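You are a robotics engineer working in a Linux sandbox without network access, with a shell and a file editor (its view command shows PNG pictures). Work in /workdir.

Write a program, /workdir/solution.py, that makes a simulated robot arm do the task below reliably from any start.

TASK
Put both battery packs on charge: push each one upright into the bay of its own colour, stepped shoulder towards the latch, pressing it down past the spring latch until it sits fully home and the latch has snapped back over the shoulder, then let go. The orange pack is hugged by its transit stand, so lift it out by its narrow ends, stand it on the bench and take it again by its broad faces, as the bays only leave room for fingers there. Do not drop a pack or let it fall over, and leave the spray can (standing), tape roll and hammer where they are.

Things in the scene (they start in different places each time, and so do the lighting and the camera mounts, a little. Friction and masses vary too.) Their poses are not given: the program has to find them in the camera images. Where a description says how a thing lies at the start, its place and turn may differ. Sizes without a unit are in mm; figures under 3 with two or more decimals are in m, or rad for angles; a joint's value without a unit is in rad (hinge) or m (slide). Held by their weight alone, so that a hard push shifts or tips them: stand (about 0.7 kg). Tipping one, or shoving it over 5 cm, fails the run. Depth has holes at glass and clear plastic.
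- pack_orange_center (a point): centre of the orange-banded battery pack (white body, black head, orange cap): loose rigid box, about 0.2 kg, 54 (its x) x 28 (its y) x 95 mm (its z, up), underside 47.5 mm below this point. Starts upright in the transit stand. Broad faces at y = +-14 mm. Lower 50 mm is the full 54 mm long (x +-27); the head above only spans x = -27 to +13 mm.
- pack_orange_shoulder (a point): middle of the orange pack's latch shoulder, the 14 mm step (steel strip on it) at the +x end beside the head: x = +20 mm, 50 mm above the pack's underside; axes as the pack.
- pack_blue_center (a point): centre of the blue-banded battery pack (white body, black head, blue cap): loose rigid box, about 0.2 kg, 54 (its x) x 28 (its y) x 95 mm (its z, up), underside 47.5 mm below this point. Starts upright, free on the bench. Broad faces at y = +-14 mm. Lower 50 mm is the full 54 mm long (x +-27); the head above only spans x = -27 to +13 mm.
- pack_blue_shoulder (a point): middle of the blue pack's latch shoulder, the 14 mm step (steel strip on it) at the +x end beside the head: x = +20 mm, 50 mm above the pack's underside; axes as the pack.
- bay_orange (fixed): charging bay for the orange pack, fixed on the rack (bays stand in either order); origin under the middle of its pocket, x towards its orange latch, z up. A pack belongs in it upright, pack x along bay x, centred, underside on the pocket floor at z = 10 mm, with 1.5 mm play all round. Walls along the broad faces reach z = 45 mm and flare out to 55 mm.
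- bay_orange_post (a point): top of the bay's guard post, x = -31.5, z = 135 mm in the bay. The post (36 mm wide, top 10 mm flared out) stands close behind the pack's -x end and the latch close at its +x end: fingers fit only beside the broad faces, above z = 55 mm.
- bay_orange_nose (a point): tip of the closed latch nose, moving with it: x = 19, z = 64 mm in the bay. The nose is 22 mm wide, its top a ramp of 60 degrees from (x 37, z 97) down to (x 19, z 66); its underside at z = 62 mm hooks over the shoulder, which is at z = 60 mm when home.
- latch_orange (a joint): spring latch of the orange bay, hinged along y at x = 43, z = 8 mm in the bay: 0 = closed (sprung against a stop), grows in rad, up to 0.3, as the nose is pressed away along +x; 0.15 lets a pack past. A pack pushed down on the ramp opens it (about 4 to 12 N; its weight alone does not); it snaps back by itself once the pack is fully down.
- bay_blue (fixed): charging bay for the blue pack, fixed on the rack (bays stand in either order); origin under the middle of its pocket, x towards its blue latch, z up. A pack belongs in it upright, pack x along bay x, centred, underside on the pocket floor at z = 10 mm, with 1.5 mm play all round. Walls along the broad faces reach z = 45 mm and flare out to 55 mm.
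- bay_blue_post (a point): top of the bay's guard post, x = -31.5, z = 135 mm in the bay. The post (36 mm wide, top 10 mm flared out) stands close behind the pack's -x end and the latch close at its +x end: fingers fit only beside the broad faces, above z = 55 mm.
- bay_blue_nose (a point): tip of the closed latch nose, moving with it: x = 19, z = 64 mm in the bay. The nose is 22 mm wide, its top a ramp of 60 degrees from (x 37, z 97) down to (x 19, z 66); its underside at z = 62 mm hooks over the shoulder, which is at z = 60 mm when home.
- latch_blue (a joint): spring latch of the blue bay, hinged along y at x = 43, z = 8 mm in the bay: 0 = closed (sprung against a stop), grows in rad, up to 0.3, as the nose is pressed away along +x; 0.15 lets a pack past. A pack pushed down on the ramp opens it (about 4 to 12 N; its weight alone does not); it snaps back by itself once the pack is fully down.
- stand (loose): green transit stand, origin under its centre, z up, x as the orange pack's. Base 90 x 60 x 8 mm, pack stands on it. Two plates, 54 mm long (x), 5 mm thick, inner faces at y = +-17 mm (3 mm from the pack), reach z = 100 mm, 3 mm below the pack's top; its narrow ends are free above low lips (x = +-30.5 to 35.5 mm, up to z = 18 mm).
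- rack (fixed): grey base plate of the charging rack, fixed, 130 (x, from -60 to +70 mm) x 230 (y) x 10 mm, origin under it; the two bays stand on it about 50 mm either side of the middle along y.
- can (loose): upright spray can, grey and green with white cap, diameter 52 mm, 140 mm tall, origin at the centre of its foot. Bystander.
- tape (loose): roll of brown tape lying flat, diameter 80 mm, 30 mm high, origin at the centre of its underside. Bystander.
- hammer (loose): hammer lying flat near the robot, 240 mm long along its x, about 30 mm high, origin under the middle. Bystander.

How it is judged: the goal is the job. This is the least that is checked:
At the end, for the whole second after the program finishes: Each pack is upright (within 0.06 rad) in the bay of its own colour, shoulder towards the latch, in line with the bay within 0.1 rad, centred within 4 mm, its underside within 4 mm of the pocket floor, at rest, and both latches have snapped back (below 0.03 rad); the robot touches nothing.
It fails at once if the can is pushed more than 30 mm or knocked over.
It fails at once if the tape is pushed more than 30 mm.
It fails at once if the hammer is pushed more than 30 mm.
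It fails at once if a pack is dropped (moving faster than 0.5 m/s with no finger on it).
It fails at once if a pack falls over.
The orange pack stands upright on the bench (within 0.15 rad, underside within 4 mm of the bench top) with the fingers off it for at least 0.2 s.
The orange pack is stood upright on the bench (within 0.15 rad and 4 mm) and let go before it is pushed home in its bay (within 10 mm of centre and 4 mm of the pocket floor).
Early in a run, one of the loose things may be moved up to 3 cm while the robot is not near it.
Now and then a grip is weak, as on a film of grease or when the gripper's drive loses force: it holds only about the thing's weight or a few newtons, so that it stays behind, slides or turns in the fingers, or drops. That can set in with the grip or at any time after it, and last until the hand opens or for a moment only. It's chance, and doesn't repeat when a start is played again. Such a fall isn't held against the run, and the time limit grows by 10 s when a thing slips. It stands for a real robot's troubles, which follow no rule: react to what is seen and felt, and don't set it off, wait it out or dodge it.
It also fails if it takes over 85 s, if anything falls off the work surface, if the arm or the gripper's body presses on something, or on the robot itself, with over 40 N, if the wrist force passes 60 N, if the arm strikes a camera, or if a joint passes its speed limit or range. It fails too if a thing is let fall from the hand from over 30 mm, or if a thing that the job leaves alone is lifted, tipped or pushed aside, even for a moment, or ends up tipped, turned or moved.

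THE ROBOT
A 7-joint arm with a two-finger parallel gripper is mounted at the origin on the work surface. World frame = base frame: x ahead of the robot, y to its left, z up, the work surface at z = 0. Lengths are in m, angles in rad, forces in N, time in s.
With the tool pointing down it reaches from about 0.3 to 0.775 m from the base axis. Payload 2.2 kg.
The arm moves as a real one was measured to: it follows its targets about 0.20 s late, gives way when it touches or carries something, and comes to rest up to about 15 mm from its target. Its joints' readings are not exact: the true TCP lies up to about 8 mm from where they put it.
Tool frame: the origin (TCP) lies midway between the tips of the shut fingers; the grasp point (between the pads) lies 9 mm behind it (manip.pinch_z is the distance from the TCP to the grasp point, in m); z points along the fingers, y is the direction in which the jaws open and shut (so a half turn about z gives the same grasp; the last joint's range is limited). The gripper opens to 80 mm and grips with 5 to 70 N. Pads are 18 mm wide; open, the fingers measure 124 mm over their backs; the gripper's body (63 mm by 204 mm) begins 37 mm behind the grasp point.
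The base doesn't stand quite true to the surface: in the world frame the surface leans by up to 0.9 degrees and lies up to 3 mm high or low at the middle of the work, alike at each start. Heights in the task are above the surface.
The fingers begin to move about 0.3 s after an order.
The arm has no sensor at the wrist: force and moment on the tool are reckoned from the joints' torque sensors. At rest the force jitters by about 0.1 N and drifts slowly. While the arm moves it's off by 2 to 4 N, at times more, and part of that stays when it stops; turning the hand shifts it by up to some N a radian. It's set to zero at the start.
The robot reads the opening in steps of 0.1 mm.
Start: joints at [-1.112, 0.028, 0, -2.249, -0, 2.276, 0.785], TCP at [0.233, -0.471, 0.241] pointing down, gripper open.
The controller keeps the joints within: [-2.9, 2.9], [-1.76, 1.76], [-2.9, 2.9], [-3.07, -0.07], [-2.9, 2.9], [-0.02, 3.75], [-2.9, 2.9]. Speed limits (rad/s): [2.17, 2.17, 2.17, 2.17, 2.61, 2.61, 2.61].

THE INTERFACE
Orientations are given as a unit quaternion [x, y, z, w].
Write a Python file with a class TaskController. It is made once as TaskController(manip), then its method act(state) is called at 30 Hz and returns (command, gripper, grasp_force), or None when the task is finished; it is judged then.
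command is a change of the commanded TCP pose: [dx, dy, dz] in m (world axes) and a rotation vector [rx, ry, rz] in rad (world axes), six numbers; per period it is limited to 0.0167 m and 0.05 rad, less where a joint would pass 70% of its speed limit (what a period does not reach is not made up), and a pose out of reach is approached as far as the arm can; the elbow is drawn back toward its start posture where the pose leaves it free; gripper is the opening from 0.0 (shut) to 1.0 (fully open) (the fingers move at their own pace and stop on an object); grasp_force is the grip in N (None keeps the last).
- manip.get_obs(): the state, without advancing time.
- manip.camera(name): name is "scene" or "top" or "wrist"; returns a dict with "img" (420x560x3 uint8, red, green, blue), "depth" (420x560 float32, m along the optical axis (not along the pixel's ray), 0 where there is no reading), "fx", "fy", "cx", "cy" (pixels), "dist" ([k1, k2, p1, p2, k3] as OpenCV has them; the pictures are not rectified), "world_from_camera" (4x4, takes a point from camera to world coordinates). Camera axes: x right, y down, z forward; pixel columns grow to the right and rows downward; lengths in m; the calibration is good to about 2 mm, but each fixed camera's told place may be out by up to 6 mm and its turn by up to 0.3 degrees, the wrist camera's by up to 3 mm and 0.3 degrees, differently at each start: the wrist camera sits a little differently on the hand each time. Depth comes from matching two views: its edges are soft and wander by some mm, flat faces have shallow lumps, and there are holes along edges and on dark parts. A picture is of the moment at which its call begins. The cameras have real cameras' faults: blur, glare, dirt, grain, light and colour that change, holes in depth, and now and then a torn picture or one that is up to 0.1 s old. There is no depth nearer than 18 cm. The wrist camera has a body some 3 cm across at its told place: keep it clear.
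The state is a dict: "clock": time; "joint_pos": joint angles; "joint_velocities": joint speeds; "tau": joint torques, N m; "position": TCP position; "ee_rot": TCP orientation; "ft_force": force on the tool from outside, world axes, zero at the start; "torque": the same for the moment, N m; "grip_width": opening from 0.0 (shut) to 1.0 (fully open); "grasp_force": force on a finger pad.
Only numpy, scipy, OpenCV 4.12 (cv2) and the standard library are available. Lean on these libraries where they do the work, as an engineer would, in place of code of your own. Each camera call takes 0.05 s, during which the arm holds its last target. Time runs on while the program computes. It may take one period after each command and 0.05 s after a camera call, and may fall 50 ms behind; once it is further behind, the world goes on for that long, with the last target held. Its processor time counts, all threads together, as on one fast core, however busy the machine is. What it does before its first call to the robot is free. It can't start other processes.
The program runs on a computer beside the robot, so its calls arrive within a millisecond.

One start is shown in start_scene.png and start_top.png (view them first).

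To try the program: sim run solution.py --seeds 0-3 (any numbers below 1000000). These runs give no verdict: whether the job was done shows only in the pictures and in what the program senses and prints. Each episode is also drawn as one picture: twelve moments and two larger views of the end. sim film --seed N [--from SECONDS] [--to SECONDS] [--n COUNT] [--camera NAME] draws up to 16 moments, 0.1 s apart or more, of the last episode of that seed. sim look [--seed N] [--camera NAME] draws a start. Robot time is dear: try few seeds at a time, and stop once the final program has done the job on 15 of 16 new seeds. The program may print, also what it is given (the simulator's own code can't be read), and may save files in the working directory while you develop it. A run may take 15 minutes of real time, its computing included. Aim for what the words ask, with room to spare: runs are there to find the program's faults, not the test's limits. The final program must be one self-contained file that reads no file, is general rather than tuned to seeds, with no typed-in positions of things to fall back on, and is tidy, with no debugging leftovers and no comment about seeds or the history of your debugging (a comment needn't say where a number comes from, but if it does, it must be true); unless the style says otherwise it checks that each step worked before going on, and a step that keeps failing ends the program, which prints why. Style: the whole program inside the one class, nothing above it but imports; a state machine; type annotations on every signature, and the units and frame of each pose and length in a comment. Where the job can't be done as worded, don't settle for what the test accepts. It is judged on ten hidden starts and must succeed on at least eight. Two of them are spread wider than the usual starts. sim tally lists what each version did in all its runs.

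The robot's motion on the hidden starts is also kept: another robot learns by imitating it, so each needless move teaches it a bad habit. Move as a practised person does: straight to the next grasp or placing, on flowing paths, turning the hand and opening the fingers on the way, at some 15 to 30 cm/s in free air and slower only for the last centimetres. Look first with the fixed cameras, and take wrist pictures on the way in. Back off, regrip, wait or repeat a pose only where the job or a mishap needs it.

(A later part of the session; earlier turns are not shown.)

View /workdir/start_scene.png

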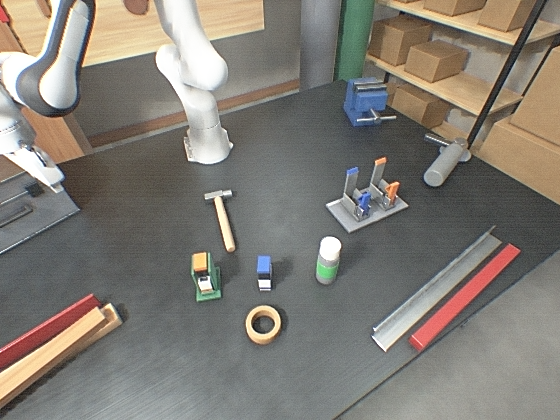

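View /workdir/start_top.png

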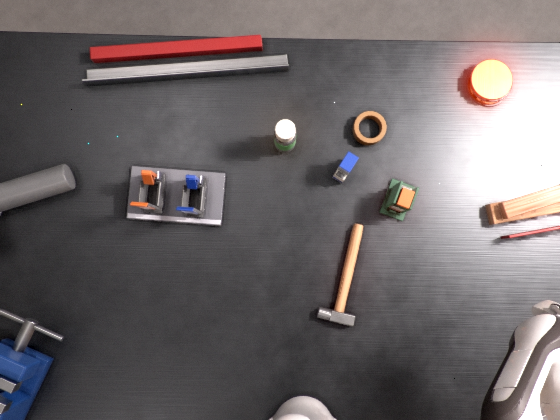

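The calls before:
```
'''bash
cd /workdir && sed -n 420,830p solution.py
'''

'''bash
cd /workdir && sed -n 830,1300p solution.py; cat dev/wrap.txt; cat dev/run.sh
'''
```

```text
        """Lowers the held pack to the frame, until its support is felt to take the weight or the pack is lost."""
        down = self._pose_for(bench_from_pack)
        if self.goal[2] > down[2] + 0.014:
            self._move(down + 0.014 * self._up(), speed=0.17)
            yield from self._until(lambda: self._lost() or self._left()[2] < 0.020, 3.0)
        unloaded = self._force()
        self.trimming[2] = 0.0

        def touching() -> bool:
            return self._force() - unloaded > (3.0 if self.pose[2] < down[2] + 0.001 else 7.0)

        if not self._lost():
            self._move(down - 0.008 * self._up(), speed=0.025)
            yield from self._until(lambda: self._lost() or touching() or self._settled(), 3.0)
        self._halt()

    def _let_go(self, opening: float) -> Step:
        """Opens the fingers (m); True once they are off the pack."""
        self.holding, self.opening = False, opening
        off = yield from self._until(lambda: self._width() > self.grasp.width + 0.008, 1.5)
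        self.trimming[:] = 1.0
        return off

    def _home_in(self, name: str, model: Solid, target: Callable[[], np.ndarray], speed: float, lowest: float) -> Step:
        """Sets off down to the target pose at a mean speed (m/s) while wrist pictures refine the named thing's place.

        Pictures are taken while the TCP is over lowest (m above the bench). Some are torn or old,
        so the result is True only once the latest ones agree.
        """
        sightings: list[np.ndarray] = []  # place, then the bench's height at it (m)
        shifts: list[np.ndarray] = []
        agreed = False
        for _ in range(12):
            view = self._look("wrist")
            place = self._track(view, model, self.places[name], name) if view else None
            if place is not None:
                level = view.world_from_bench[2] @ [*place[:2], 0.0, 1.0]
                sightings.append(np.r_[place, level])
                agreed = any(np.all(np.abs(sightings[-1] - earlier) < [0.0025, 0.0025, 0.04, 0.003])
                             for earlier in sightings[-3:-1])
                if agreed or len(sightings) == 1:
                    self.places[name], self.world_from_bench = place, view.world_from_bench
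            if view and self.holding:
                shifts.append(self._held_shift(view))
                self.shift = np.median(shifts[-3:], axis=0)
            if self._lost() or (len(shifts) > 2 and np.linalg.norm(self.shift) > self.MAX_SHIFT):
                return False
            if sightings:
                end = target()
                self._move(end + self._up() * (self.goal[2] - end[2]))  # onto the line first, and briskly
                self._move(end, speed)
            for _ in range(3):  # a picture holds up the path, so leave it some periods to flow
                yield
            if self._height() < lowest or (agreed and len(sightings) > 2 and self._lined_up(0.008, 0.1)):
                break
        return agreed

    def _sink_to(self, height: float, tolerance: float, speed: float) -> Step:
        """Lets the descent under way run until the TCP is about to reach the height (m above the bench).

        If the hand is then off its line by more than the tolerance (m), holds the descent until it
        isn't, and goes on at the mean speed (m/s). False if it never lines up.
        """
        goal = self.goal.copy()
        level = self.pose[2] - self._height() + height
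        yield from self._until(lambda: self._planned(self.obs["clock"])[2] < level + 0.008 or not self.strokes, 4.0)
        if self._lined_up(tolerance, 15 * tolerance):
            return True
        self.goal[2] = self._planned(self.obs["clock"])[2]
        for _, _, change in self.strokes:
            change[2] = 0.0
        if not (yield from self._until(lambda: self._lined_up(tolerance, 15 * tolerance), 3.0)):
            return False
        self._move(goal, speed)
        return True

    def _look_again(self) -> Step:
        """Follows loose things that may have been moved, as far as the top camera sees them."""
        yield
        view = self._look("top")
        if view is None:
            return
        self._update_map(view)
        for name in ["can"] + [pack for pack in self.to_do if pack != self.pack]:
            yield
            place = self._track(view, self.solids["can"] if name == "can" else self._model(name), self.places[name], name)
            if place is not None:
                self.places[name] = place
                if name == "orange" and self.rests[name].support == "stand":
                    self.places["stand"] = place.copy()

    def _until(self, condition: Callable[[], bool], timeout: float) -> Step:
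        """Waits for the condition; False if the timeout (s) comes first."""
        end = self.obs["clock"] + timeout
        while not condition():
            if self.obs["clock"] > end:
                return False
            yield
        return True

    # ------------------------------------------------------------------ planning

    def _grasp(self, broad: bool, turn: float, lean: float = 0.0, depth: float = GRASP_DEPTH) -> Grasp:
        """A grasp by the broad or narrow sides: turn is 0 or pi, lean is about the jaws' axis, depth (m) is below the top."""
        fits_bay, on_head = broad and lean == 0.0, depth < 0.045
        x = self.HEAD_X if on_head and not fits_bay else 0.001  # pack frame; this keeps the hand's body off the post
        pose = np.array([x, 0.0, self.PACK_HEIGHT - depth, turn + (0.0 if broad else np.pi / 2), lean, 0.0])
        width = self.PACK_WIDTH if broad else self.HEAD_LENGTH if on_head else self.PACK_LENGTH
        return self.Grasp(self._matrix(pose), width, fits_bay, abs(lean) < 1.0)

    def _grasp_options(self, pack: str) -> list[tuple[Grasp, float]]:
        """The ways to take the pack as it rests, each with a cost in rad of turning that it is worth to avoid."""
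        rest, turns = self.rests[pack], (0.0, np.pi)
        if rest.posture != "upright":
            # A hand leaned half way can stand it up; where that has no room, an upright one moves it into the open.
            options = [(self._grasp(broad, turn, side * lean), 10 * lean)
                       for broad, turn, side, lean in product((True, False), turns, (1, -1), (np.pi / 4, np.pi / 2))]
            options += [(self._grasp(broad, turn, side * np.pi / 2, 0.065), 18.0)
                        for broad, turn, side in product((True, False), turns, (1, -1))]
            return [(grasp, cost) for grasp, cost in options
                    if (self.postures[rest.posture] @ grasp.pack_from_tool)[2, 2] < -0.5]
        options = []
        if rest.support != "stand":
            at_home = self._frame(self.places["bay_" + pack], self.BAY_FLOOR) @ self._grasp(True, 0.0).pack_from_tool
            by_can = self._room(at_home[None], self.PACK_WIDTH, self._obstacles(["can"]))[0] < self.MARGIN / 2
            options += [(self._grasp(True, turn, depth=0.014 if by_can else self.GRASP_DEPTH), turn / 3) for turn in turns]
        if rest.support != "bay":
            options += [(self._grasp(False, turn, lean), 8.0 + 10 * abs(lean))
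                        for turn, lean in product(turns, (0.0, 0.3, -0.3))]
        return options

    def _plan_grasp(self, pack: str) -> tuple[Grasp, float]:
        """The grasp with room for the hand and the least turning, and that room (m).

        A pack whose broad faces can't be reached is taken by its narrow ends, to be stood down again.
        """
        rest, bay = self.rests[pack], self.places["bay_" + pack]
        around = {"stand": {"stand"}, "bay": {"bay_orange", "bay_blue"}, "bench": set()}[rest.support]
        obstacles = self._obstacles(self.places.keys() - {pack} - around)
        if rest.posture != "upright":
            obstacles = np.vstack([obstacles * [1, 1, share] for share in (0.3, 0.6, 1.0)] + [self._clutter(pack)])
        rated = []
        for grasp, cost in self._grasp_options(pack):
            at_pack = self._pack_frame(pack) @ grasp.pack_from_tool
            room = self._room(at_pack[None], grasp.width + 2 * self.FINGER_GAP, obstacles)[0]
            first = self._reachable(self._vector(at_pack), self.goal[3])
            if grasp.fits_bay:
                last = self._reachable(self._vector(self._frame(bay, 0.0) @ grasp.pack_from_tool), first[3])
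                cost += abs(last[3] - first[3])
            wrist = np.linalg.norm(self._apply(at_pack, np.array([0.0, 0.0, -self.WRIST]))[:2])
            stretch = max(wrist - self.REACH, self.LEANED_REACH - wrist if abs(first[4]) > 0.5 else 0.0)
            cost += abs(first[3] - self.goal[3]) + 1000 * self._yaw_excess(first)
            cost += 4000 * max(0.0, self.MARGIN - room) + 500 * max(0.0, stretch)
            rated.append((cost, grasp, room))
        return min(rated, key=lambda option: option[0])[1:]

    def _free_spot(self, posture: str) -> Optional[np.ndarray]:
        """A place to set the held pack down in that posture, with room for the hand, near the way to its bay."""
        bay = self.places["bay_" + self.pack]
        leaned = self.rests[self.pack].posture != "upright"  # the hand will be, there
        xy = np.moveaxis(np.indices(self.MAP_SHAPE), 0, -1) * self.MAP_CELL + self.MAP_CORNER
        radius = np.linalg.norm(xy, axis=-1)
        others = {name: place[:2] for name, place in self.places.items() if name != self.pack}
        room = self._room_on_bench() - 0.040
        for name, at in others.items():
            sweep = 0.150 if name == "can" or name.startswith("bay") else 0.100  # of the body or the fingers (m)
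            room = np.minimum(room, np.linalg.norm(xy - at, axis=-1) - sweep)
        cost = np.linalg.norm(xy - self.goal[:2], axis=-1) + np.linalg.norm(xy - bay[:2], axis=-1)
        cost -= 4 * np.minimum(room, 0.030)
        cost[(room < 0.005) | (xy[..., 0] < 0.30) | (radius < 0.38) | (radius > self.REACH)] = np.inf
        if leaned:  # its body comes down low and the wrist hangs out to one side (m)
            wrist = xy + xy[..., ::-1] * [1, -1] / radius[..., None] * (-0.2 if posture == "upright" else 0.2)
            spare = [np.linalg.norm(part - at, axis=-1) - 0.19 for part, at in product((xy, wrist), others.values())]
            spare += [self._room_on_bench() - (0.06 if posture == "upright" else 0.14), radius - 0.45, 0.60 - radius]
            cost -= 20 * np.minimum(np.min(spare, axis=0), 0.0)
        if np.isinf(cost.min()):
            return None
        spot = np.r_[xy.reshape(-1, 2)[cost.argmin()], bay[2]]
        bearing = np.arctan2(spot[1], spot[0])
        # The wrist leans best sideways to the arm. Otherwise face the pack as in its bay, if the last joint allows.
        if posture != "upright":
            return np.r_[spot[:2], bearing - np.pi / 2]
        yaw = self.goal[3] + self._wrap(self._pose_for(self._frame(spot, 0.0))[3] - self.goal[3])
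        wanted = bearing + np.pi / 2 if leaned else yaw
        spot[2] += np.clip(wanted, self.YAW_RANGE[0] + bearing + 0.1, self.YAW_RANGE[1] + bearing - 0.1) - yaw
        return spot

    def _carry_height(self, place: np.ndarray) -> float:
        """TCP height (m above the bench) at which the held pack clears all on the straight way to the place."""
        way = np.linspace(self.goal[:2], place[:2], 20)
        points = self._obstacles(self.places.keys() - {self.pack})
        lying = self.rests[self.pack].posture != "upright"
        close = np.linalg.norm(points[:, None, :2] - way, axis=-1).min(axis=1) < (0.15 if lying else 0.07)
        return max(points[close, 2].max(initial=0.0), 0.05) + 0.03 + self.PACK_HEIGHT - self.GRASP_DEPTH

    def _way_is_clear(self, target: np.ndarray) -> bool:
        """Whether a stroke to the target pose, begun now on top of those under way, would keep clear."""
        change, now = target - self.goal, self.obs["clock"]
        ahead = np.arange(0.05, 1.3, 0.1)
        shares = self._ease(ahead / self._duration(change, self.SPEED))
        poses = np.array([self._planned(now + t - 0.05) + share * change for t, share in zip(ahead, shares)])
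        swing = shares * (np.linalg.norm(change[:2]) + 0.05 * np.abs(change[3:]).max())
        frames = np.linalg.inv(self.world_from_bench) @ np.array([self._matrix(pose) for pose in poses])
        in_hand = {self.pack} if self.holding else set()
        room = self._room(frames, self._width(), self._obstacles(self.places.keys() - in_hand))
        off_bench = not self.holding or self._height() > self.grasp.pack_from_tool[2, 3] + 0.015
        return off_bench and bool(np.all((room > self.MARGIN) | (swing < 0.001)))

    def _obstacles(self, names: Iterable[str]) -> np.ndarray:
        """Points on the tops of the named things, bench frame (m)."""
        clouds = []
        for name in names:
            if name in self.rests:
                model, height = self.rests[name].posture, self.rests[name].underside
            else:
                model, height = {"stand": "plates", "can": "can"}.get(name, "bay"), 0.0
            clouds.append(self._apply(self._frame(self.places[name], height), self.solids[model].skin))
        return np.vstack(clouds)

    def _clutter(self, pack: str) -> np.ndarray:
        """Points (bench frame, m) at the height of hammer and tape on the taken cells round a lying pack."""
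        xy = np.argwhere(self.taken) * self.MAP_CELL + self.MAP_CORNER
        local = np.abs((xy - self.places[pack][:2]) @ self._frame(self.places[pack], 0.0)[:2, :2])
        beside = (local > np.array([self.PACK_HEIGHT, self.PACK_LENGTH]) / 2 + 0.015).any(axis=1)
        xy = xy[beside & (local.max(axis=1) < 0.2)]
        return np.c_[xy, np.full(len(xy), 0.025)]

    def _room(self, bench_from_tools: np.ndarray, opening: float, obstacles: np.ndarray) -> np.ndarray:
        """Least distance (m) from the hand and any held pack to the obstacles, for each tool frame."""
        finger = opening / 2 + 0.011
        boxes = [  # fingers, body, camera, flange and wrist: centre and half size, tool frame (m)
            (0.0, finger, -0.023, 0.011, 0.011, 0.023), (0.0, -finger, -0.023, 0.011, 0.011, 0.023),
            (0.0, 0.0, -0.096, 0.0315, 0.102, 0.050), (0.068, -0.015, -0.092, 0.015, 0.015, 0.015),
            (0.0, 0.0, -0.175, 0.055, 0.055, 0.030), (0.0, 0.0, -0.300, 0.130, 0.130, 0.100),
        ]
        if self.holding:
            corners = self._apply(np.linalg.inv(self.grasp.pack_from_tool), self.solids["upright"].corners)
            boxes.append((*(corners.max(0) + corners.min(0)) / 2, *np.ptp(corners, axis=0) / 2))
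        local = (obstacles - bench_from_tools[:, None, :3, 3]) @ bench_from_tools[:, :3, :3]
        gaps = [np.linalg.norm(np.maximum(np.abs(local - box[:3]) - box[3:], 0.0), axis=-1) for box in boxes]
        return np.min(gaps, axis=(0, 2))

    def _pack_frame(self, pack: str, rise: float = 0.0) -> np.ndarray:
        """bench_from_pack for the pack where it rests, raised by rise (m)."""
        rest = self.rests[pack]
        return self._frame(self.places[pack], rest.underside + rise) @ self.postures[rest.posture]

    def _pose_for(self, bench_from_pack: np.ndarray) -> np.ndarray:
        """The pose at which the present grasp has the pack at that frame."""
        frame = self.world_from_bench @ bench_from_pack @ self.grasp.pack_from_tool
        if self.holding:
            frame[:3, 3] -= frame[:3, :3] @ self.shift
        return self._reachable(self._vector(frame), self.goal[3])

    def _reachable(self, pose: np.ndarray, yaw_from: float) -> np.ndarray:
        """The pose with whole turns added to its yaw so that the last joint can get there."""
        turns = [pose + [0, 0, 0, 2 * np.pi * n, 0, 0] for n in (-1, 0, 1)]
        return min(turns, key=lambda turned: 100 * self._yaw_excess(turned) + abs(turned[3] - yaw_from))

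    def _yaw_excess(self, pose: np.ndarray) -> float:
        """How far (rad) the pose's yaw lies outside the range that suits the last joint."""
        yaw = pose[3] - np.arctan2(pose[1], pose[0])
        return max(0.0, self.YAW_RANGE[0] - yaw, yaw - self.YAW_RANGE[1])

    # ------------------------------------------------------------------ arm

    def _sense(self, obs: dict) -> None:
        frame = np.eye(4)
        frame[:3, :3], frame[:3, 3] = Rotation.from_quat(obs["ee_rot"]).as_matrix(), obs["position"]
        pose = self._vector(frame)
        pose[3] = self.pose[3] + self._wrap(pose[3] - self.pose[3])
        if not self.obs:
            self.goal, self.sent = pose.copy(), pose.copy()
            self.past.append((obs["clock"], pose.copy()))
        self.obs, self.pose = obs, pose
        self.forces.append(obs["ft_force"][2])
        self.strokes = [stroke for stroke in self.strokes if stroke[0] + stroke[1] > obs["clock"]]

    def _servo(self) -> np.ndarray:
        """The command that follows the path, trimmed by how far the arm falls short of what it was told."""
        now = self.obs["clock"]
        planned = self._planned(now)
        period = min(now - self.past[-1][0], 0.1)

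        # The shortfall is only telling while the arm is slow along that axis.
        recent = self._told(now - np.array([0.0, *self.LAG]))
        spread = np.ptp(recent, axis=0) / self.LAG[-1]
        haste = np.r_[np.full(2, np.hypot(*spread[:2])) / 0.05, spread[2] / 0.04, spread[3:] / 0.3]
        shortfall = recent[1:].mean(axis=0) - self.pose
        self.trim += self.trimming * (shortfall - self.trim) * period / 0.2 / (1 + haste ** 2)
        self.trim = np.clip(self.trim, -np.array(self.MAX_TRIM), self.MAX_TRIM)

        # Friction in the joints swings the tool outward while it rises and inward while it sinks.
        climb = planned[2] - self._planned(now - 0.03)[2]
        self.rising = np.clip(self.rising + climb / 0.002, -1.0, 1.0)
        inward, tilt = 0.0017 * self.rising + 0.012 * climb / 0.03, 0.011 * self.rising
        bearing = np.arctan2(planned[1], planned[0])
        friction = np.array([-inward * np.cos(bearing), -inward * np.sin(bearing), 0.0015 * self.rising, 0.0,
                             tilt * np.cos(planned[3] - bearing), tilt * np.sin(planned[3] - bearing)])

        change = planned + self.trim + friction - self.sent
        change[:3] *= 0.0165 / max(np.linalg.norm(change[:3]), 0.0165)
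        change[3:] *= 0.049 / max(np.linalg.norm(change[3:]), 0.049)
        before, self.sent = self._matrix(self.sent), self.sent + change
        self.past.append((now, self.sent - friction))
        turn = Rotation.from_matrix(self._matrix(self.sent)[:3, :3] @ before[:3, :3].T)
        return np.r_[change[:3], turn.as_rotvec()]

    def _move(self, pose: np.ndarray, speed: float = SPEED) -> None:
        """Adds a stroke that ends the path at the pose; speed (m/s) is its mean."""
        change = pose - self.goal
        self.strokes.append((self.obs["clock"], self._duration(change, speed), change))
        self.path_end = max(start + length for start, length, _ in self.strokes)
        self.goal = pose.copy()

    def _rise(self, height: float, speed: float = SPEED) -> None:
        """Adds a stroke square to the bench that ends with the TCP at the height (m) above it."""
        self.trimming[:] = 1.0
        self._move(self.goal + self._up() * (height - self._height() - self._up() @ (self.goal - self.pose)), speed)

    def _brake(self) -> None:
        """Ends the path where it has got to; the arm coasts on to there."""
        self.goal, self.path_end = self._planned(self.obs["clock"]), self.obs["clock"]
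        self.strokes.clear()

    def _halt(self) -> None:
        """Ends the path where the arm is, which takes the load off whatever it presses on."""
        self.strokes.clear()
        self.goal, self.path_end = self.pose.copy(), self.obs["clock"]
        self.trimming[:] = 0.0

    def _duration(self, change: np.ndarray, speed: float) -> float:
        length, turn = np.linalg.norm(change[:3]), np.linalg.norm(change[3:])
        return max(length / speed, np.sqrt(6 * length / self.ACCELERATION), turn / self.TURN_RATE, 0.25)

    def _planned(self, time: float) -> np.ndarray:
        """The path's pose at a time (s) from now on."""
        return self.goal - sum((1 - self._ease((time - start) / length)) * change
                               for start, length, change in self.strokes)

    def _told(self, times: np.ndarray) -> np.ndarray:
        """The poses the arm had been told at past times (s)."""
        stamps, poses = zip(*self.past)
        return np.array(poses)[np.maximum(np.searchsorted(stamps, times, "right") - 1, 0)]

    def _left(self) -> np.ndarray:
        """Size of what is left of the strokes under way, per axis of the pose."""
        return np.abs(self.goal - self._planned(self.obs["clock"]))

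    def _nearly_above(self, distance: float, angle: float) -> bool:
        """Whether the path is within the distance (m, sideways) and angle (rad) of its end."""
        left = self._left()
        return np.hypot(*left[:2]) < distance and left[3:].max() < angle

    def _lined_up(self, distance: float, angle: float) -> bool:
        """Whether the hand is within the distance (m) and angle (rad) of the upright line through the goal."""
        off = self.pose - self.goal
        return np.hypot(*(off[:3] @ self.world_from_bench[:3, :2])) < distance and np.abs(off[3:]).max() < angle

    def _settled(self) -> bool:
        """Whether the arm has had the time to finish every stroke."""
        return self.obs["clock"] > self.path_end + self.LAG[-1]

    def _up(self) -> np.ndarray:
        """The change of pose that moves the TCP 1 m square away from the bench."""
        return np.r_[self.world_from_bench[:3, 2], 0.0, 0.0, 0.0]

    def _height(self) -> float:
        """TCP above the bench (m)."""
        return float(self.world_from_bench[:3, 2] @ (self.pose[:3] - self.world_from_bench[:3, 3]))

    def _force(self) -> float:
        """Upward force on the tool (N). Its zero wanders, so only changes count."""
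        return float(np.mean(self.forces))

    def _width(self) -> float:
        """Between the pads (m)."""
        return self.obs["grip_width"] * self.STROKE

    def _weak(self) -> bool:
        return self.obs["grasp_force"] < self.GRIP_FORCE / 2

    def _lost(self) -> bool:
        return self.holding and self._width() < self.grasp.width - 0.005

    # ------------------------------------------------------------------ seeing

    def _look(self, camera: str) -> Optional[View]:
        """Takes a picture and levels it to the bench; None if it shows too little bench."""
        shot = self.manip.camera(camera)
        depth, world_from_camera = shot["depth"], np.asarray(shot["world_from_camera"])
        if camera not in self.camera_rays:
            pixels = np.moveaxis(np.indices(depth.shape, np.float32)[::-1], 0, -1).reshape(-1, 1, 2)
            flat = cv2.undistortPoints(pixels, self._intrinsics(shot), np.asarray(shot["dist"]))
            self.camera_rays[camera] = np.dstack([flat.reshape(*depth.shape, 2), np.ones_like(depth)])
        rays = self.camera_rays[camera]

        sample = self._apply(world_from_camera, (rays[::8, ::8] * depth[::8, ::8, None]).reshape(-1, 3))
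        sample = sample[(np.abs(sample[:, 2]) < 0.05) & (sample[:, 0] > 0.15) & (np.hypot(*sample.T[:2]) < 0.85)]
        if len(sample) < 200:
            return None
        terms, level = np.c_[sample[:, :2], np.ones(len(sample))], sample[:, 2]
        tolerance = 0.002 + 0.003 * world_from_camera[2, 3]
        triples = np.random.default_rng(0).integers(len(sample), size=(40, 3))
        planes = (np.linalg.pinv(terms[triples]) @ level[triples, None])[..., 0]
        plane = planes[(np.abs(planes @ terms.T - level) < tolerance).sum(axis=1).argmax()]
        for _ in range(2):
            on_it = np.abs(terms @ plane - level) < tolerance
            plane = np.linalg.lstsq(terms[on_it], level[on_it], rcond=None)[0]
        world_from_bench = np.eye(4)
        world_from_bench[:3, :3] = Rotation.from_rotvec([plane[1], -plane[0], 0.0]).as_matrix()
```

```text
        world_from_bench[:3, :3] = Rotation.from_rotvec([plane[1], -plane[0], 0.0]).as_matrix()
        world_from_bench[2, 3] = plane[2]

        bench_from_camera = np.linalg.inv(world_from_bench) @ world_from_camera
        points = cv2.transform(rays * depth[..., None], bench_from_camera[:3])
        near = cv2.medianBlur((depth < self.NEAREST_DEPTH).astype(np.uint8), 5)
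        arm = (points[..., 2] > 0.22) & (depth > 0) if camera != "wrist" else cv2.erode(near, np.ones((7, 7)))
        hidden = cv2.dilate(arm.astype(np.uint8), np.ones((11, 11))) > 0
        valid = (depth > 0) & ~hidden & (np.abs(points[..., 2] - 0.10) < 0.12)
        return self.View(camera, shot, world_from_bench, bench_from_camera,
                         cv2.transform(rays, bench_from_camera[:3, :3]), points, valid, near > 0)

    def _find_all(self, top: View, scene: View) -> bool:
        """Finds the can, the stand with its pack, the free pack and the bays, and tells the bays' colours."""
        latches = [(0.036, self.BAY_OFFSET), (0.036, -self.BAY_OFFSET)]  # their tops, rack frame (m)
        wanted = (("can", 0.140, 21e-4), ("stand", 0.102, 21e-4), ("upright", 0.095, 11e-4), ("rack", 0.100, 6e-4))
        found = {}
        for name, height, area in wanted:  # height (m) and area (m^2) of the top, as seen from above
            tops = [xy for xy, z, size in self._blobs(top, height - 0.028)
                    if abs(z - height) < 0.015 and 0.4 < size / area < 1.8]
            anchors = latches if name == "rack" else [self.solids[name].top[:2]]
            found[name], misfit = self._best_match([top, scene], self.solids[name], tops, anchors)
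            if misfit > 0.35:
                return False
            if name != "rack":  # keep it from merging with, or passing for, a close neighbour
                top.valid &= np.linalg.norm(top.points[..., :2] - found[name][:2], axis=-1) > 0.036
        bays = [self._offset(found["rack"], 0.0, side * self.BAY_OFFSET) for side in (1, -1)]
        bays.sort(key=lambda bay: sum(self._warmth(view, bay) for view in (top, scene)))
        self.places = {"can": found["can"], "stand": found["stand"], "orange": found["stand"].copy(),
                       "blue": found["upright"], "bay_blue": bays[0], "bay_orange": bays[1]}
        return True

    def _find_pack(self, view: View) -> bool:
        """Looks for the pack being worked on in its bay, in the stand and on the bench, and notes how it rests."""
        pack, bay = self.pack, self.places["bay_" + self.pack]
        underside = self._top_height(view, bay) - self.PACK_HEIGHT
        if underside > self.BAY_FLOOR - 0.005:
            place, misfit = self._match(view, self._in_bay(underside), bay)
            if misfit < 0.25:
                self.places[pack], self.rests[pack] = place, self.Rest("bay", underside)
                return True
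        if pack == "orange":
            place = self._track(view, self.solids["stand"], self.places["stand"], "stand")
            if place is not None and abs(self._top_height(view, place) - self.PACK_HEIGHT - self.STAND_FLOOR) < 0.008:
                self.places[pack], self.rests[pack] = place, self.Rest("stand", self.STAND_FLOOR)
                return True
        others = np.array([place[:2] for name, place in self.places.items() if name != pack])
        fits = []
        for posture in self.postures:
            model = self.solids[posture]
            tops = [xy for xy, z, _ in self._blobs(view, 0.65 * model.top[2], 0.02 if model.top[2] > 0.04 else 0.036)
                    if abs(z - model.top[2]) < 0.008 and np.linalg.norm(others - xy, axis=1).min() > 0.05]
            fits.append((*self._best_match([view], model, tops, [model.top[:2]]), posture))
        place, misfit, posture = min(fits, key=lambda fit: fit[1])
        if misfit < 0.2:
            self.places[pack], self.rests[pack] = place, self.Rest("bench", 0.0, posture)
        return misfit < 0.2

    def _blobs(self, view: View, above: float, thinnest: float = 0.0) -> list[tuple[np.ndarray, float, float]]:
        """Things in reach that rise over above (m) and are wider than thinnest (m).

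        For each, the middle of its top (bench x, y), its height (m) and its area (m^2).
        """
        mask = ((view.points[..., 2] > above) & view.valid).astype(np.uint8)
        mask = cv2.morphologyEx(mask, cv2.MORPH_CLOSE, np.ones((3, 3)))
        across = max(1, int(thinnest * view.shot["fx"] / np.median(view.shot["depth"][::8, ::8])))
        mask = cv2.morphologyEx(mask, cv2.MORPH_OPEN, cv2.getStructuringElement(cv2.MORPH_ELLIPSE, (across, across)))
        _, labels, stats, _ = cv2.connectedComponentsWithStats(mask)
        blobs = []
        for label in np.flatnonzero(stats[1:, cv2.CC_STAT_AREA] > 30) + 1:
            x, y, w, h, _ = stats[label]
            box = np.s_[y:y + h, x:x + w]
            points = view.points[box][(labels[box] == label) & view.valid[box]]
            top = np.percentile(points[:, 2], 85)
            middle = points[points[:, 2] > top - 0.012, :2].mean(axis=0)
            pixel = (view.bench_from_camera[2, 3] - top) / view.shot["fx"]
            if 0.25 < np.linalg.norm(middle) < 0.90:
                blobs.append((middle, top, len(points) * pixel ** 2))
        return blobs

    def _warmth(self, view: View, bay: np.ndarray) -> float:
        """Mean of red minus blue on the latch and the post of the bay at that place."""
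        points = view.points
        on_bay = view.valid & (points[..., 2] > 0.075) & (np.hypot(points[..., 0] - bay[0], points[..., 1] - bay[1]) < 0.05)
        colours = view.shot["img"][on_bay].astype(float)
        return float(np.mean(colours[:, 0] - colours[:, 2])) if len(colours) else 0.0

    def _track(self, view: View, model: Solid, expected: np.ndarray, name: str) -> Optional[np.ndarray]:
        """The place of the named thing, expected near a place that a loose thing may have left by a few cm."""
        place, misfit = self._match(view, model, expected)
        if not name.startswith("bay"):
            close_up = view.camera == "wrist"
            if misfit > 0.1:
                tops = [xy for xy, z, _ in self._blobs(view, 0.7 * model.top[2])
                        if abs(z - model.top[2]) < 0.012 and np.linalg.norm(xy - expected[:2]) < 0.06]
                fits = [self._match(view, model, self._offset(np.r_[xy, expected[2]], *-model.top[:2])) for xy in tops]
                if close_up and all(fit[1] > 0.1 for fit in fits):
                    fits.append(self._best_match([view], model, tops, [model.top[:2]]))
                place, misfit = min([(place, misfit)] + fits, key=lambda fit: fit[1])
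            if close_up:
                turned = self._match(view, model, self._end_for_end(place, model))
                place, misfit = min((place, misfit), turned, key=lambda fit: fit[1])
        return place if misfit < 0.25 else None

    def _end_for_end(self, place: np.ndarray, model: Solid) -> np.ndarray:
        """The place with the model given half a turn about the middle of its top."""
        turned = self._offset(place, *2 * model.top[:2])
        return np.r_[turned[:2], self._wrap(turned[2] + np.pi)]

    def _best_match(self, views: list[View], model: Solid, tops: list[np.ndarray],
                    anchors: Sequence[Sequence[float]]) -> tuple[Optional[np.ndarray], float]:
        """The best place, as the first view has it, for a model turned any way, and its mean misfit in the views.

        One of the anchors (x, y in the model's frame, m) lies at one of the tops (bench x, y, m).
        The thing may be hidden in the later views, so their misfit counts only up to a limit.
        """
        def turned_about(xy: np.ndarray, anchor: Sequence[float]) -> list[np.ndarray]:
            return [self._offset(np.r_[xy, yaw], -anchor[0], -anchor[1]) for yaw in np.arange(-8, 8) * np.pi / 8]

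        def rough(view: TaskController.View, guesses: list[np.ndarray]) -> np.ndarray:
            return np.minimum([self._match(view, model, guess, 0)[1] for guess in guesses], 2.0)

        def refine(guess: np.ndarray) -> tuple[list[np.ndarray], float]:
            fits = [self._match(views[0], model, guess)]
            fits += [self._match(view, model, fits[0][0]) for view in views[1:]]
            return [fit[0] for fit in fits], float(np.mean([fits[0][1]] + [min(fit[1], 0.3) for fit in fits[1:]]))

        guesses = [guess for xy, anchor in product(tops, anchors) for guess in turned_about(xy, anchor)]
        if not guesses:
            return None, np.inf
        fits = [refine(guesses[i]) for i in np.argsort(rough(views[0], guesses))[:len(anchors)]]
        if len(anchors) == 1:  # nearly symmetric: now that each view has it centred, try the other turns again
            sweeps = [turned_about(self._offset(place, *anchors[0])[:2], anchors[0]) for place in fits[0][0]]
            fits.append(refine(sweeps[0][np.argmin(sum(map(rough, views, sweeps)))]))
            fits.append(refine(self._end_for_end(min(fits, key=lambda fit: fit[1])[0][0], model)))
        places, misfit = min(fits, key=lambda fit: fit[1])
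        return places[0], misfit

    def _match(self, view: View, model: Solid, guess: np.ndarray, rounds: int = 8) -> tuple[np.ndarray, float]:
        """Moves the model's place from the guess until its rendered heights agree with the view's.

        The misfit is the height that disagrees as a share of the height rendered.
        """
        low = min(0.032, model.top[2] - 0.018)  # leaves out hammer, tape and base plates where it can (m)
        corners = model.corners.copy()
        corners[:, 2] = np.maximum(corners[:, 2], low)
        camera_from_model = np.linalg.inv(view.bench_from_camera) @ self._frame(guess, 0.0)
        window, grain = self._window(view, self._apply(camera_from_model, corners))
        valid = view.valid[window].astype(np.float32)
        if valid.sum() < 50:
            return guess, np.inf

        def faded(z: np.ndarray) -> np.ndarray:
            return z * np.clip((z - low) / 0.015, 0.0, 1.0)

        seen = faded(view.points[window][..., 2])
        eye, rays = view.bench_from_camera[:3, 3], view.rays[window].reshape(-1, 3).T.copy()

        def heights(place: np.ndarray) -> np.ndarray:
            nearness = self._cast(model, self._frame(place, 0.0), eye, rays)
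            return faded(eye[2] + rays[2] / np.maximum(nearness, 1e-3)).reshape(seen.shape)

        def error(place: np.ndarray) -> np.ndarray:
            return cv2.GaussianBlur((heights(place) - seen) * valid, (0, 0), 1.2).ravel()

        steps = 0.7 * grain * np.array([1.0, 1.0, 1 / np.hypot(*corners.T[:2]).max()])
        place = self._descend(error, guess, steps, 0.01, rounds) if rounds else guess
        rendered = heights(place)
        around = cv2.dilate((rendered > 1e-4).astype(np.uint8), np.ones((5, 5))) > 0
        if (valid * (rendered > 1e-4)).sum() < 0.25 * (rendered > 1e-4).sum() + 10:
            return place, np.inf
        return place, float(np.abs(error(place)[around.ravel()]).sum() / (rendered * valid).sum())

    def _held_shift(self, view: View) -> np.ndarray:
        """How far (tool frame, m) the held pack's outline lies from where the grasp puts it.

        The pack is too near for a depth, so the hole it leaves is its outline. A small shift is the
        error of the camera's mount, which the view of the bay shares; a large one is a slip.
        """
        tool_from_camera = np.linalg.inv(self._matrix(self.pose)) @ view.shot["world_from_camera"]
        tool_from_pack = np.linalg.inv(self.grasp.pack_from_tool)
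        pack = self.solids["upright"]
        foot = self._apply(tool_from_pack, pack.corners[pack.corners[:, 2] == 0.0])
        edge = foot[foot[:, 0] > foot[:, 0].mean()]  # the bottom edge that faces the camera
        patch = np.vstack([edge + [0.008, 0.0, 0.0], edge - [0.022, 0.0, 0.0]])
        window, grain = self._window(view, self._apply(np.linalg.inv(tool_from_camera), patch))
        seen = view.near[window].astype(np.float32)
        rays = tool_from_camera[:3, :3] @ self.camera_rays["wrist"][window].reshape(-1, 3).T

        def error(shift: np.ndarray) -> np.ndarray:
            hit = self._cast(pack, tool_from_pack, tool_from_camera[:3, 3] - [*shift, 0.0], rays) > 0
            return cv2.GaussianBlur(hit.reshape(seen.shape) - seen, (0, 0), 1.5).ravel()

        return np.r_[self._descend(error, self.shift[:2], np.full(2, grain), 0.3, 8), 0.0]

    def _is_home(self, view: View) -> bool:
        """Whether the view shows the pack down on the pocket floor, with the nose back over its shoulder."""
        bay, misfit = self._match(view, self.solids["charging"], self.places["bay_" + self.pack])
        latched = misfit < min(0.15, self._match(view, self.solids["unlatched"], bay, 0)[1])
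        return latched and abs(self._top_height(view, bay) - self.PACK_HEIGHT - self.BAY_FLOOR) < 0.003

    def _top_height(self, view: View, place: np.ndarray) -> float:
        """Height (m above the bench) of what is seen over the middle of the head of a pack at the place."""
        middle = self._offset(place, self.HEAD_X, 0.0)
        points = view.points[::2, ::2][view.valid[::2, ::2]]
        heights = points[np.hypot(points[:, 0] - middle[0], points[:, 1] - middle[1]) < 0.009, 2]
        return float(np.median(heights)) if len(heights) > 10 else 0.0

    def _update_map(self, view: View) -> None:
        """Marks the bench cells that the view shows as free or taken."""
        heights = cv2.medianBlur(np.ascontiguousarray(view.points[..., 2]), 3)[view.valid]
        cells = self._cells(view.points[view.valid][:, :2])
        self.taken[cells] = False
        self.taken[cells[0][heights > 0.012], cells[1][heights > 0.012]] = True

    def _room_on_bench(self) -> np.ndarray:
        """For each bench cell, the distance (m) to the nearest one taken."""
        return cv2.distanceTransform((~self.taken).astype(np.uint8), cv2.DIST_L2, 5) * self.MAP_CELL

    def _cells(self, xy: np.ndarray) -> tuple[np.ndarray, np.ndarray]:
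        """Map indices of bench points (m)."""
        index = np.clip(np.rint((xy - self.MAP_CORNER) / self.MAP_CELL), 0, np.subtract(self.MAP_SHAPE, 1))
        return tuple(index.astype(int).T)

    def _window(self, view: View, points: np.ndarray) -> tuple[tuple[slice, slice], float]:
        """A thinned-out window of pixels round the points (camera frame, m), and its grain (m) at them."""
        pixels = (points @ self._intrinsics(view.shot).T)[:, :2] / points[:, 2:]
        pixel_size = points[:, 2].mean() / view.shot["fx"]
        border, size = 0.012 / pixel_size + 2, view.valid.shape[::-1]
        low = np.clip(pixels.min(axis=0) - border, 0, size).astype(int)
        high = np.clip(pixels.max(axis=0) + border, 0, size).astype(int)
        step = max(1, int(np.ceil(np.sqrt(np.prod(high - low) / 3000))))
        return np.s_[low[1]:high[1]:step, low[0]:high[0]:step], pixel_size * step

    @staticmethod
    def _descend(error: Callable[[np.ndarray], np.ndarray], start: np.ndarray, steps: np.ndarray,
                 scale: float, rounds: int) -> np.ndarray:
        """Robust least squares on a rendered error, with slopes taken over steps of about a pixel."""
        def slopes(at: np.ndarray) -> np.ndarray:
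            return np.stack([error(start + (at + e) * steps) - error(start + (at - e) * steps)
                             for e in np.eye(len(at))], axis=1).astype(float) / 2

        origin = np.full(len(start), 5.0)  # sets the size of the first trust region, in steps
        fit = least_squares(lambda at: error(start + (at - origin) * steps).astype(float), origin,
                            lambda at: slopes(at - origin), loss="soft_l1", f_scale=scale,
                            xtol=0.01, ftol=1e-3, max_nfev=rounds)
        return start + (fit.x - origin) * steps

    @staticmethod
    def _cast(model: Solid, frame: np.ndarray, eye: np.ndarray, rays: np.ndarray) -> np.ndarray:
        """One over the depth (1/m) at which each ray (3 x n) from the eye meets the model at the frame; 0 if never."""
        normals = model.planes[..., :3] @ frame[:3, :3].T
        outside = model.planes[..., 3] + normals @ (eye - frame[:3, 3])
        slopes = (-normals / np.where(np.abs(outside) < 1e-6, 1e-6, outside)[..., None]).astype(np.float32)
        rays = rays.astype(np.float32, copy=False)
        nearness = np.zeros(rays.shape[1], np.float32)
        for slope, facing in zip(slopes, outside > -1e-6):
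            enters = (slope[facing] @ rays).min(axis=0, initial=1e3)
            leaves = (slope[~facing] @ rays).max(axis=0, initial=0.0)
            np.maximum(nearness, enters * (enters > leaves), out=nearness)
        return nearness

    @staticmethod
    def _intrinsics(shot: dict) -> np.ndarray:
        return np.array([[shot["fx"], 0.0, shot["cx"]], [0.0, shot["fy"], shot["cy"]], [0.0, 0.0, 1.0]])

    # ------------------------------------------------------------------ shapes and frames

    def _build_postures(self) -> dict[str, np.ndarray]:
        """For each way a pack can rest, the transform from the pack frame to that of its place."""
        postures = {"upright": np.eye(4)}
        for quarter, name in enumerate(("on_front", "on_right", "on_back", "on_left")):
            frame = np.eye(4)
            frame[:3, :3] = Rotation.from_euler("yx", [np.pi / 2, quarter * np.pi / 2]).as_matrix()
            frame[:3, 3] = -self.PACK_HEIGHT / 2, 0.0, (self.PACK_WIDTH if quarter % 2 else self.PACK_LENGTH) / 2
            postures[name] = frame
        return postures

    def _build_solids(self) -> dict[str, Solid]:
        """The things' shapes, each with its origin on the bench. Corners are given in mm."""
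        def box(x: Sequence[float], y: Sequence[float], z: Sequence[float]) -> np.ndarray:
            return np.array(list(product(x, y, z))) / 1000

        def prism(outline: Sequence[tuple[float, float]], half_width: float) -> np.ndarray:
            return np.array([(x, y, z) for x, z in outline for y in (-half_width, half_width)]) / 1000

        def raised(parts: list[np.ndarray], by: float) -> list[np.ndarray]:
            return [part + [0.0, 0.0, by] for part in parts]

        mirror, rack_top = np.array([1, -1, 1]), 0.010
        pack = [box((-27, 27), (-14, 14), (0, 50)), box((-27, 13), (-14, 14), (50, 95))]
        plate = box((-27, 27), (17, 22), (0, 100))
        wall = box((-30, 30), (15.5, 20.5), (0, 45))
        flare = prism([(15.5, 45), (21.5, 55), (25, 53), (19, 43)], 28.5)[:, [1, 0, 2]]
        pocket = raised([wall, wall * mirror, flare, flare * mirror, box((-34.5, -28.5), (-18, 18), (0, 125)),
                         prism([(-28.5, 125), (-35, 136), (-39, 133), (-33, 123)], 18)], rack_top)
        latch = raised([box((40, 46), (-11, 11), (0, 98)),
                        prism([(19, 62), (19, 66), (37, 98), (46, 98), (46, 62)], 11)], rack_top)
        hinge = np.array([0.043, 0.0, 0.008 + rack_top])
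        open_latch = [Rotation.from_euler("y", 0.14).apply(part - hinge) + hinge for part in latch]
        rim = np.arange(12) * np.pi / 6
        shapes = {
            "plates": [plate, plate * mirror],
            "stand": [plate, plate * mirror] + raised(pack, self.STAND_FLOOR),
            "can": [np.array([(26 * np.cos(a), 26 * np.sin(a), z) for a in rim for z in (0, 140)]) / 1000],
            "bay": pocket + latch,
            "rack": [part + [0.0, side * self.BAY_OFFSET, 0.0] for part in pocket + latch for side in (1, -1)],
            "charging": pocket + latch + raised(pack, self.BAY_FLOOR),
            "unlatched": pocket + open_latch + raised(pack, self.BAY_FLOOR),
        }
        for posture, frame in self.postures.items():
            shapes[posture] = [self._apply(frame, part) for part in pack]
        return {name: self._solid(parts) for name, parts in shapes.items()}

    def _model(self, pack: str) -> Solid:
        """The pack as it rests, with the stand or bay round it."""
        rest = self.rests[pack]
        if rest.support == "bay":
            return self._in_bay(rest.underside)
        return self.solids["stand" if rest.support == "stand" else rest.posture]

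    def _in_bay(self, underside: float) -> Solid:
        """A bay with a pack stuck in it, its underside (m) above the bench."""
        stuck = self.solids["unlatched"]
        planes = stuck.planes.copy()
        planes[-2:, :, 3] -= planes[-2:, :, 2] * (underside - self.BAY_FLOOR)  # the pack's two parts come last
        corners = np.vstack([stuck.corners, self.solids["upright"].corners + [0.0, 0.0, underside]])
        return self.Solid(planes, corners, stuck.skin, stuck.top)

    def _solid(self, parts: list[np.ndarray]) -> Solid:
        """The union of the convex hulls of the parts (corners, m)."""
        faces = [np.unique(ConvexHull(part).equations.round(7), axis=0) for part in parts]
        planes = np.array([np.resize(f, (max(map(len, faces)), 4)) for f in faces])
        skin = np.vstack([np.linspace(a, b, 9) for part in parts for a, b in combinations(part, 2)])
        skin = skin[np.argsort(-skin[:, 2] - 0.01 * np.hypot(*skin.T[:2]))]
        _, highest = np.unique(np.rint(skin[:, :2] / 0.006), axis=0, return_index=True)
        corners = np.vstack(parts)
        crown = corners[corners[:, 2] > corners[:, 2].max() - 0.005]
        return self.Solid(planes, corners, skin[highest], np.r_[crown[:, :2].mean(axis=0), crown[:, 2].max()])

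    @staticmethod
    def _frame(place: np.ndarray, height: float) -> np.ndarray:
        """bench_from_thing for a thing at the place, its origin at the height (m)."""
        c, s = np.cos(place[2]), np.sin(place[2])
        return np.array([[c, -s, 0.0, place[0]], [s, c, 0.0, place[1]], [0.0, 0.0, 1.0, height], [0.0, 0.0, 0.0, 1.0]])

    @staticmethod
    def _offset(place: np.ndarray, x: float, y: float) -> np.ndarray:
        """The place moved along its own x and y (m)."""
        c, s = np.cos(place[2]), np.sin(place[2])
        return place + [c * x - s * y, s * x + c * y, 0.0]

    @staticmethod
    def _matrix(pose: np.ndarray) -> np.ndarray:
        frame = np.eye(4)
        frame[:3, :3], frame[:3, 3] = Rotation.from_euler("ZYX", pose[3:] + [0, 0, np.pi]).as_matrix(), pose[:3]
        return frame

    @staticmethod
    def _vector(frame: np.ndarray) -> np.ndarray:
        return np.r_[frame[:3, 3], Rotation.from_matrix(frame[:3, :3] * [1, -1, -1]).as_euler("ZYX")]

    @staticmethod
    def _apply(frame: np.ndarray, points: np.ndarray) -> np.ndarray:
        return points @ frame[:3, :3].T + frame[:3, 3]

    @staticmethod
    def _ease(share: np.ndarray | float) -> np.ndarray:
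        share = np.clip(share, 0.0, 1.0)
        return share * share * (3 - 2 * share)

    @staticmethod
    def _wrap(angle: float) -> float:
        return (angle + np.pi) % (2 * np.pi) - np.pi

import pickle, time, os
Base = TaskController
class TaskController(Base):
    def __init__(s, m):
        super().__init__(m); s.log=[]; s.shots=[]; s.ev=[]; s.last=None
        s.key=None
    def note(s,*a):
        s.ev.append('%.2f %s '%(s.obs['clock'],s.state)+' '.join(str(np.round(x,4)) if not isinstance(x,(str,type(None))) else str(x) for x in a))
    def act(s, st):
        t=time.process_time()
        try: r=super().act(st)
        except Exception:
            import traceback; print(traceback.format_exc()); r=None
        s.log.append(dict(st,state=s.state,pose=s.pose.copy(),plan=s._planned(st['clock']),due=s._told(st['clock']-np.array(s.LAG)).mean(0)-s.trim,trim=s.trim.copy(),open=s.opening,cpu=time.process_time()-t,goal=s.goal.copy(),h=s._height()))
        if s.state!=s.last: s.note('->',s.pack,str(s.grasp.fits_bay),s.grasp.pack_from_tool[:3,2],s.grasp.pack_from_tool[:3,0]); s.last=s.state
        if r is None or st['clock']>84:
            i=0
            while os.path.exists(f'/workdir/data/r{i}.pkl'): i+=1
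            pickle.dump((s.log,s.ev,[]),open(f'/workdir/data/r{i}.pkl','wb'))
            for k,x in enumerate(s.shots): pickle.dump(x,open(f'/workdir/data/s{i}_{k}.pkl','wb'))
            print('log',i); return None
        return r
    def _look(s,c):
        v=super()._look(c)
        if v: s.shots.append((c,s.obs['clock'],s.state,s.pose.copy(),v.shot))
        return v
    def _track(s,v,m,e,n):
        r=super()._track(v,m,e,n); s.note('#%d track'%(len(s.shots)-1),n,r,s.mis,'lvl',None if r is None else v.world_from_bench[2]@[*r[:2],0,1],'h',s._height()); return r
    def _match(s,*a):
        r=super()._match(*a); s.mis=r[1]; return r
    def _held_shift(s,v):
        r=super()._held_shift(v); s.note('     shift',r*1e3); return r
    def _is_home(s,v):
        r=super()._is_home(v); b,m=s._match(v,s.solids['charging'],s.places['bay_'+s.pack])
        s.note('#%d home'%(len(s.shots)-1),str(r),b,m,s._match(v,s.solids['unlatched'],b,0)[1],s._top_height(v,b)); return r
    def _free_spot(s,p):
        r=super()._free_spot(p); s.note('spot',r); return r
cd /workdir; cat solution.py dev/wrap.txt > dev/logged.py; sim run dev/logged.py --seeds $1
```

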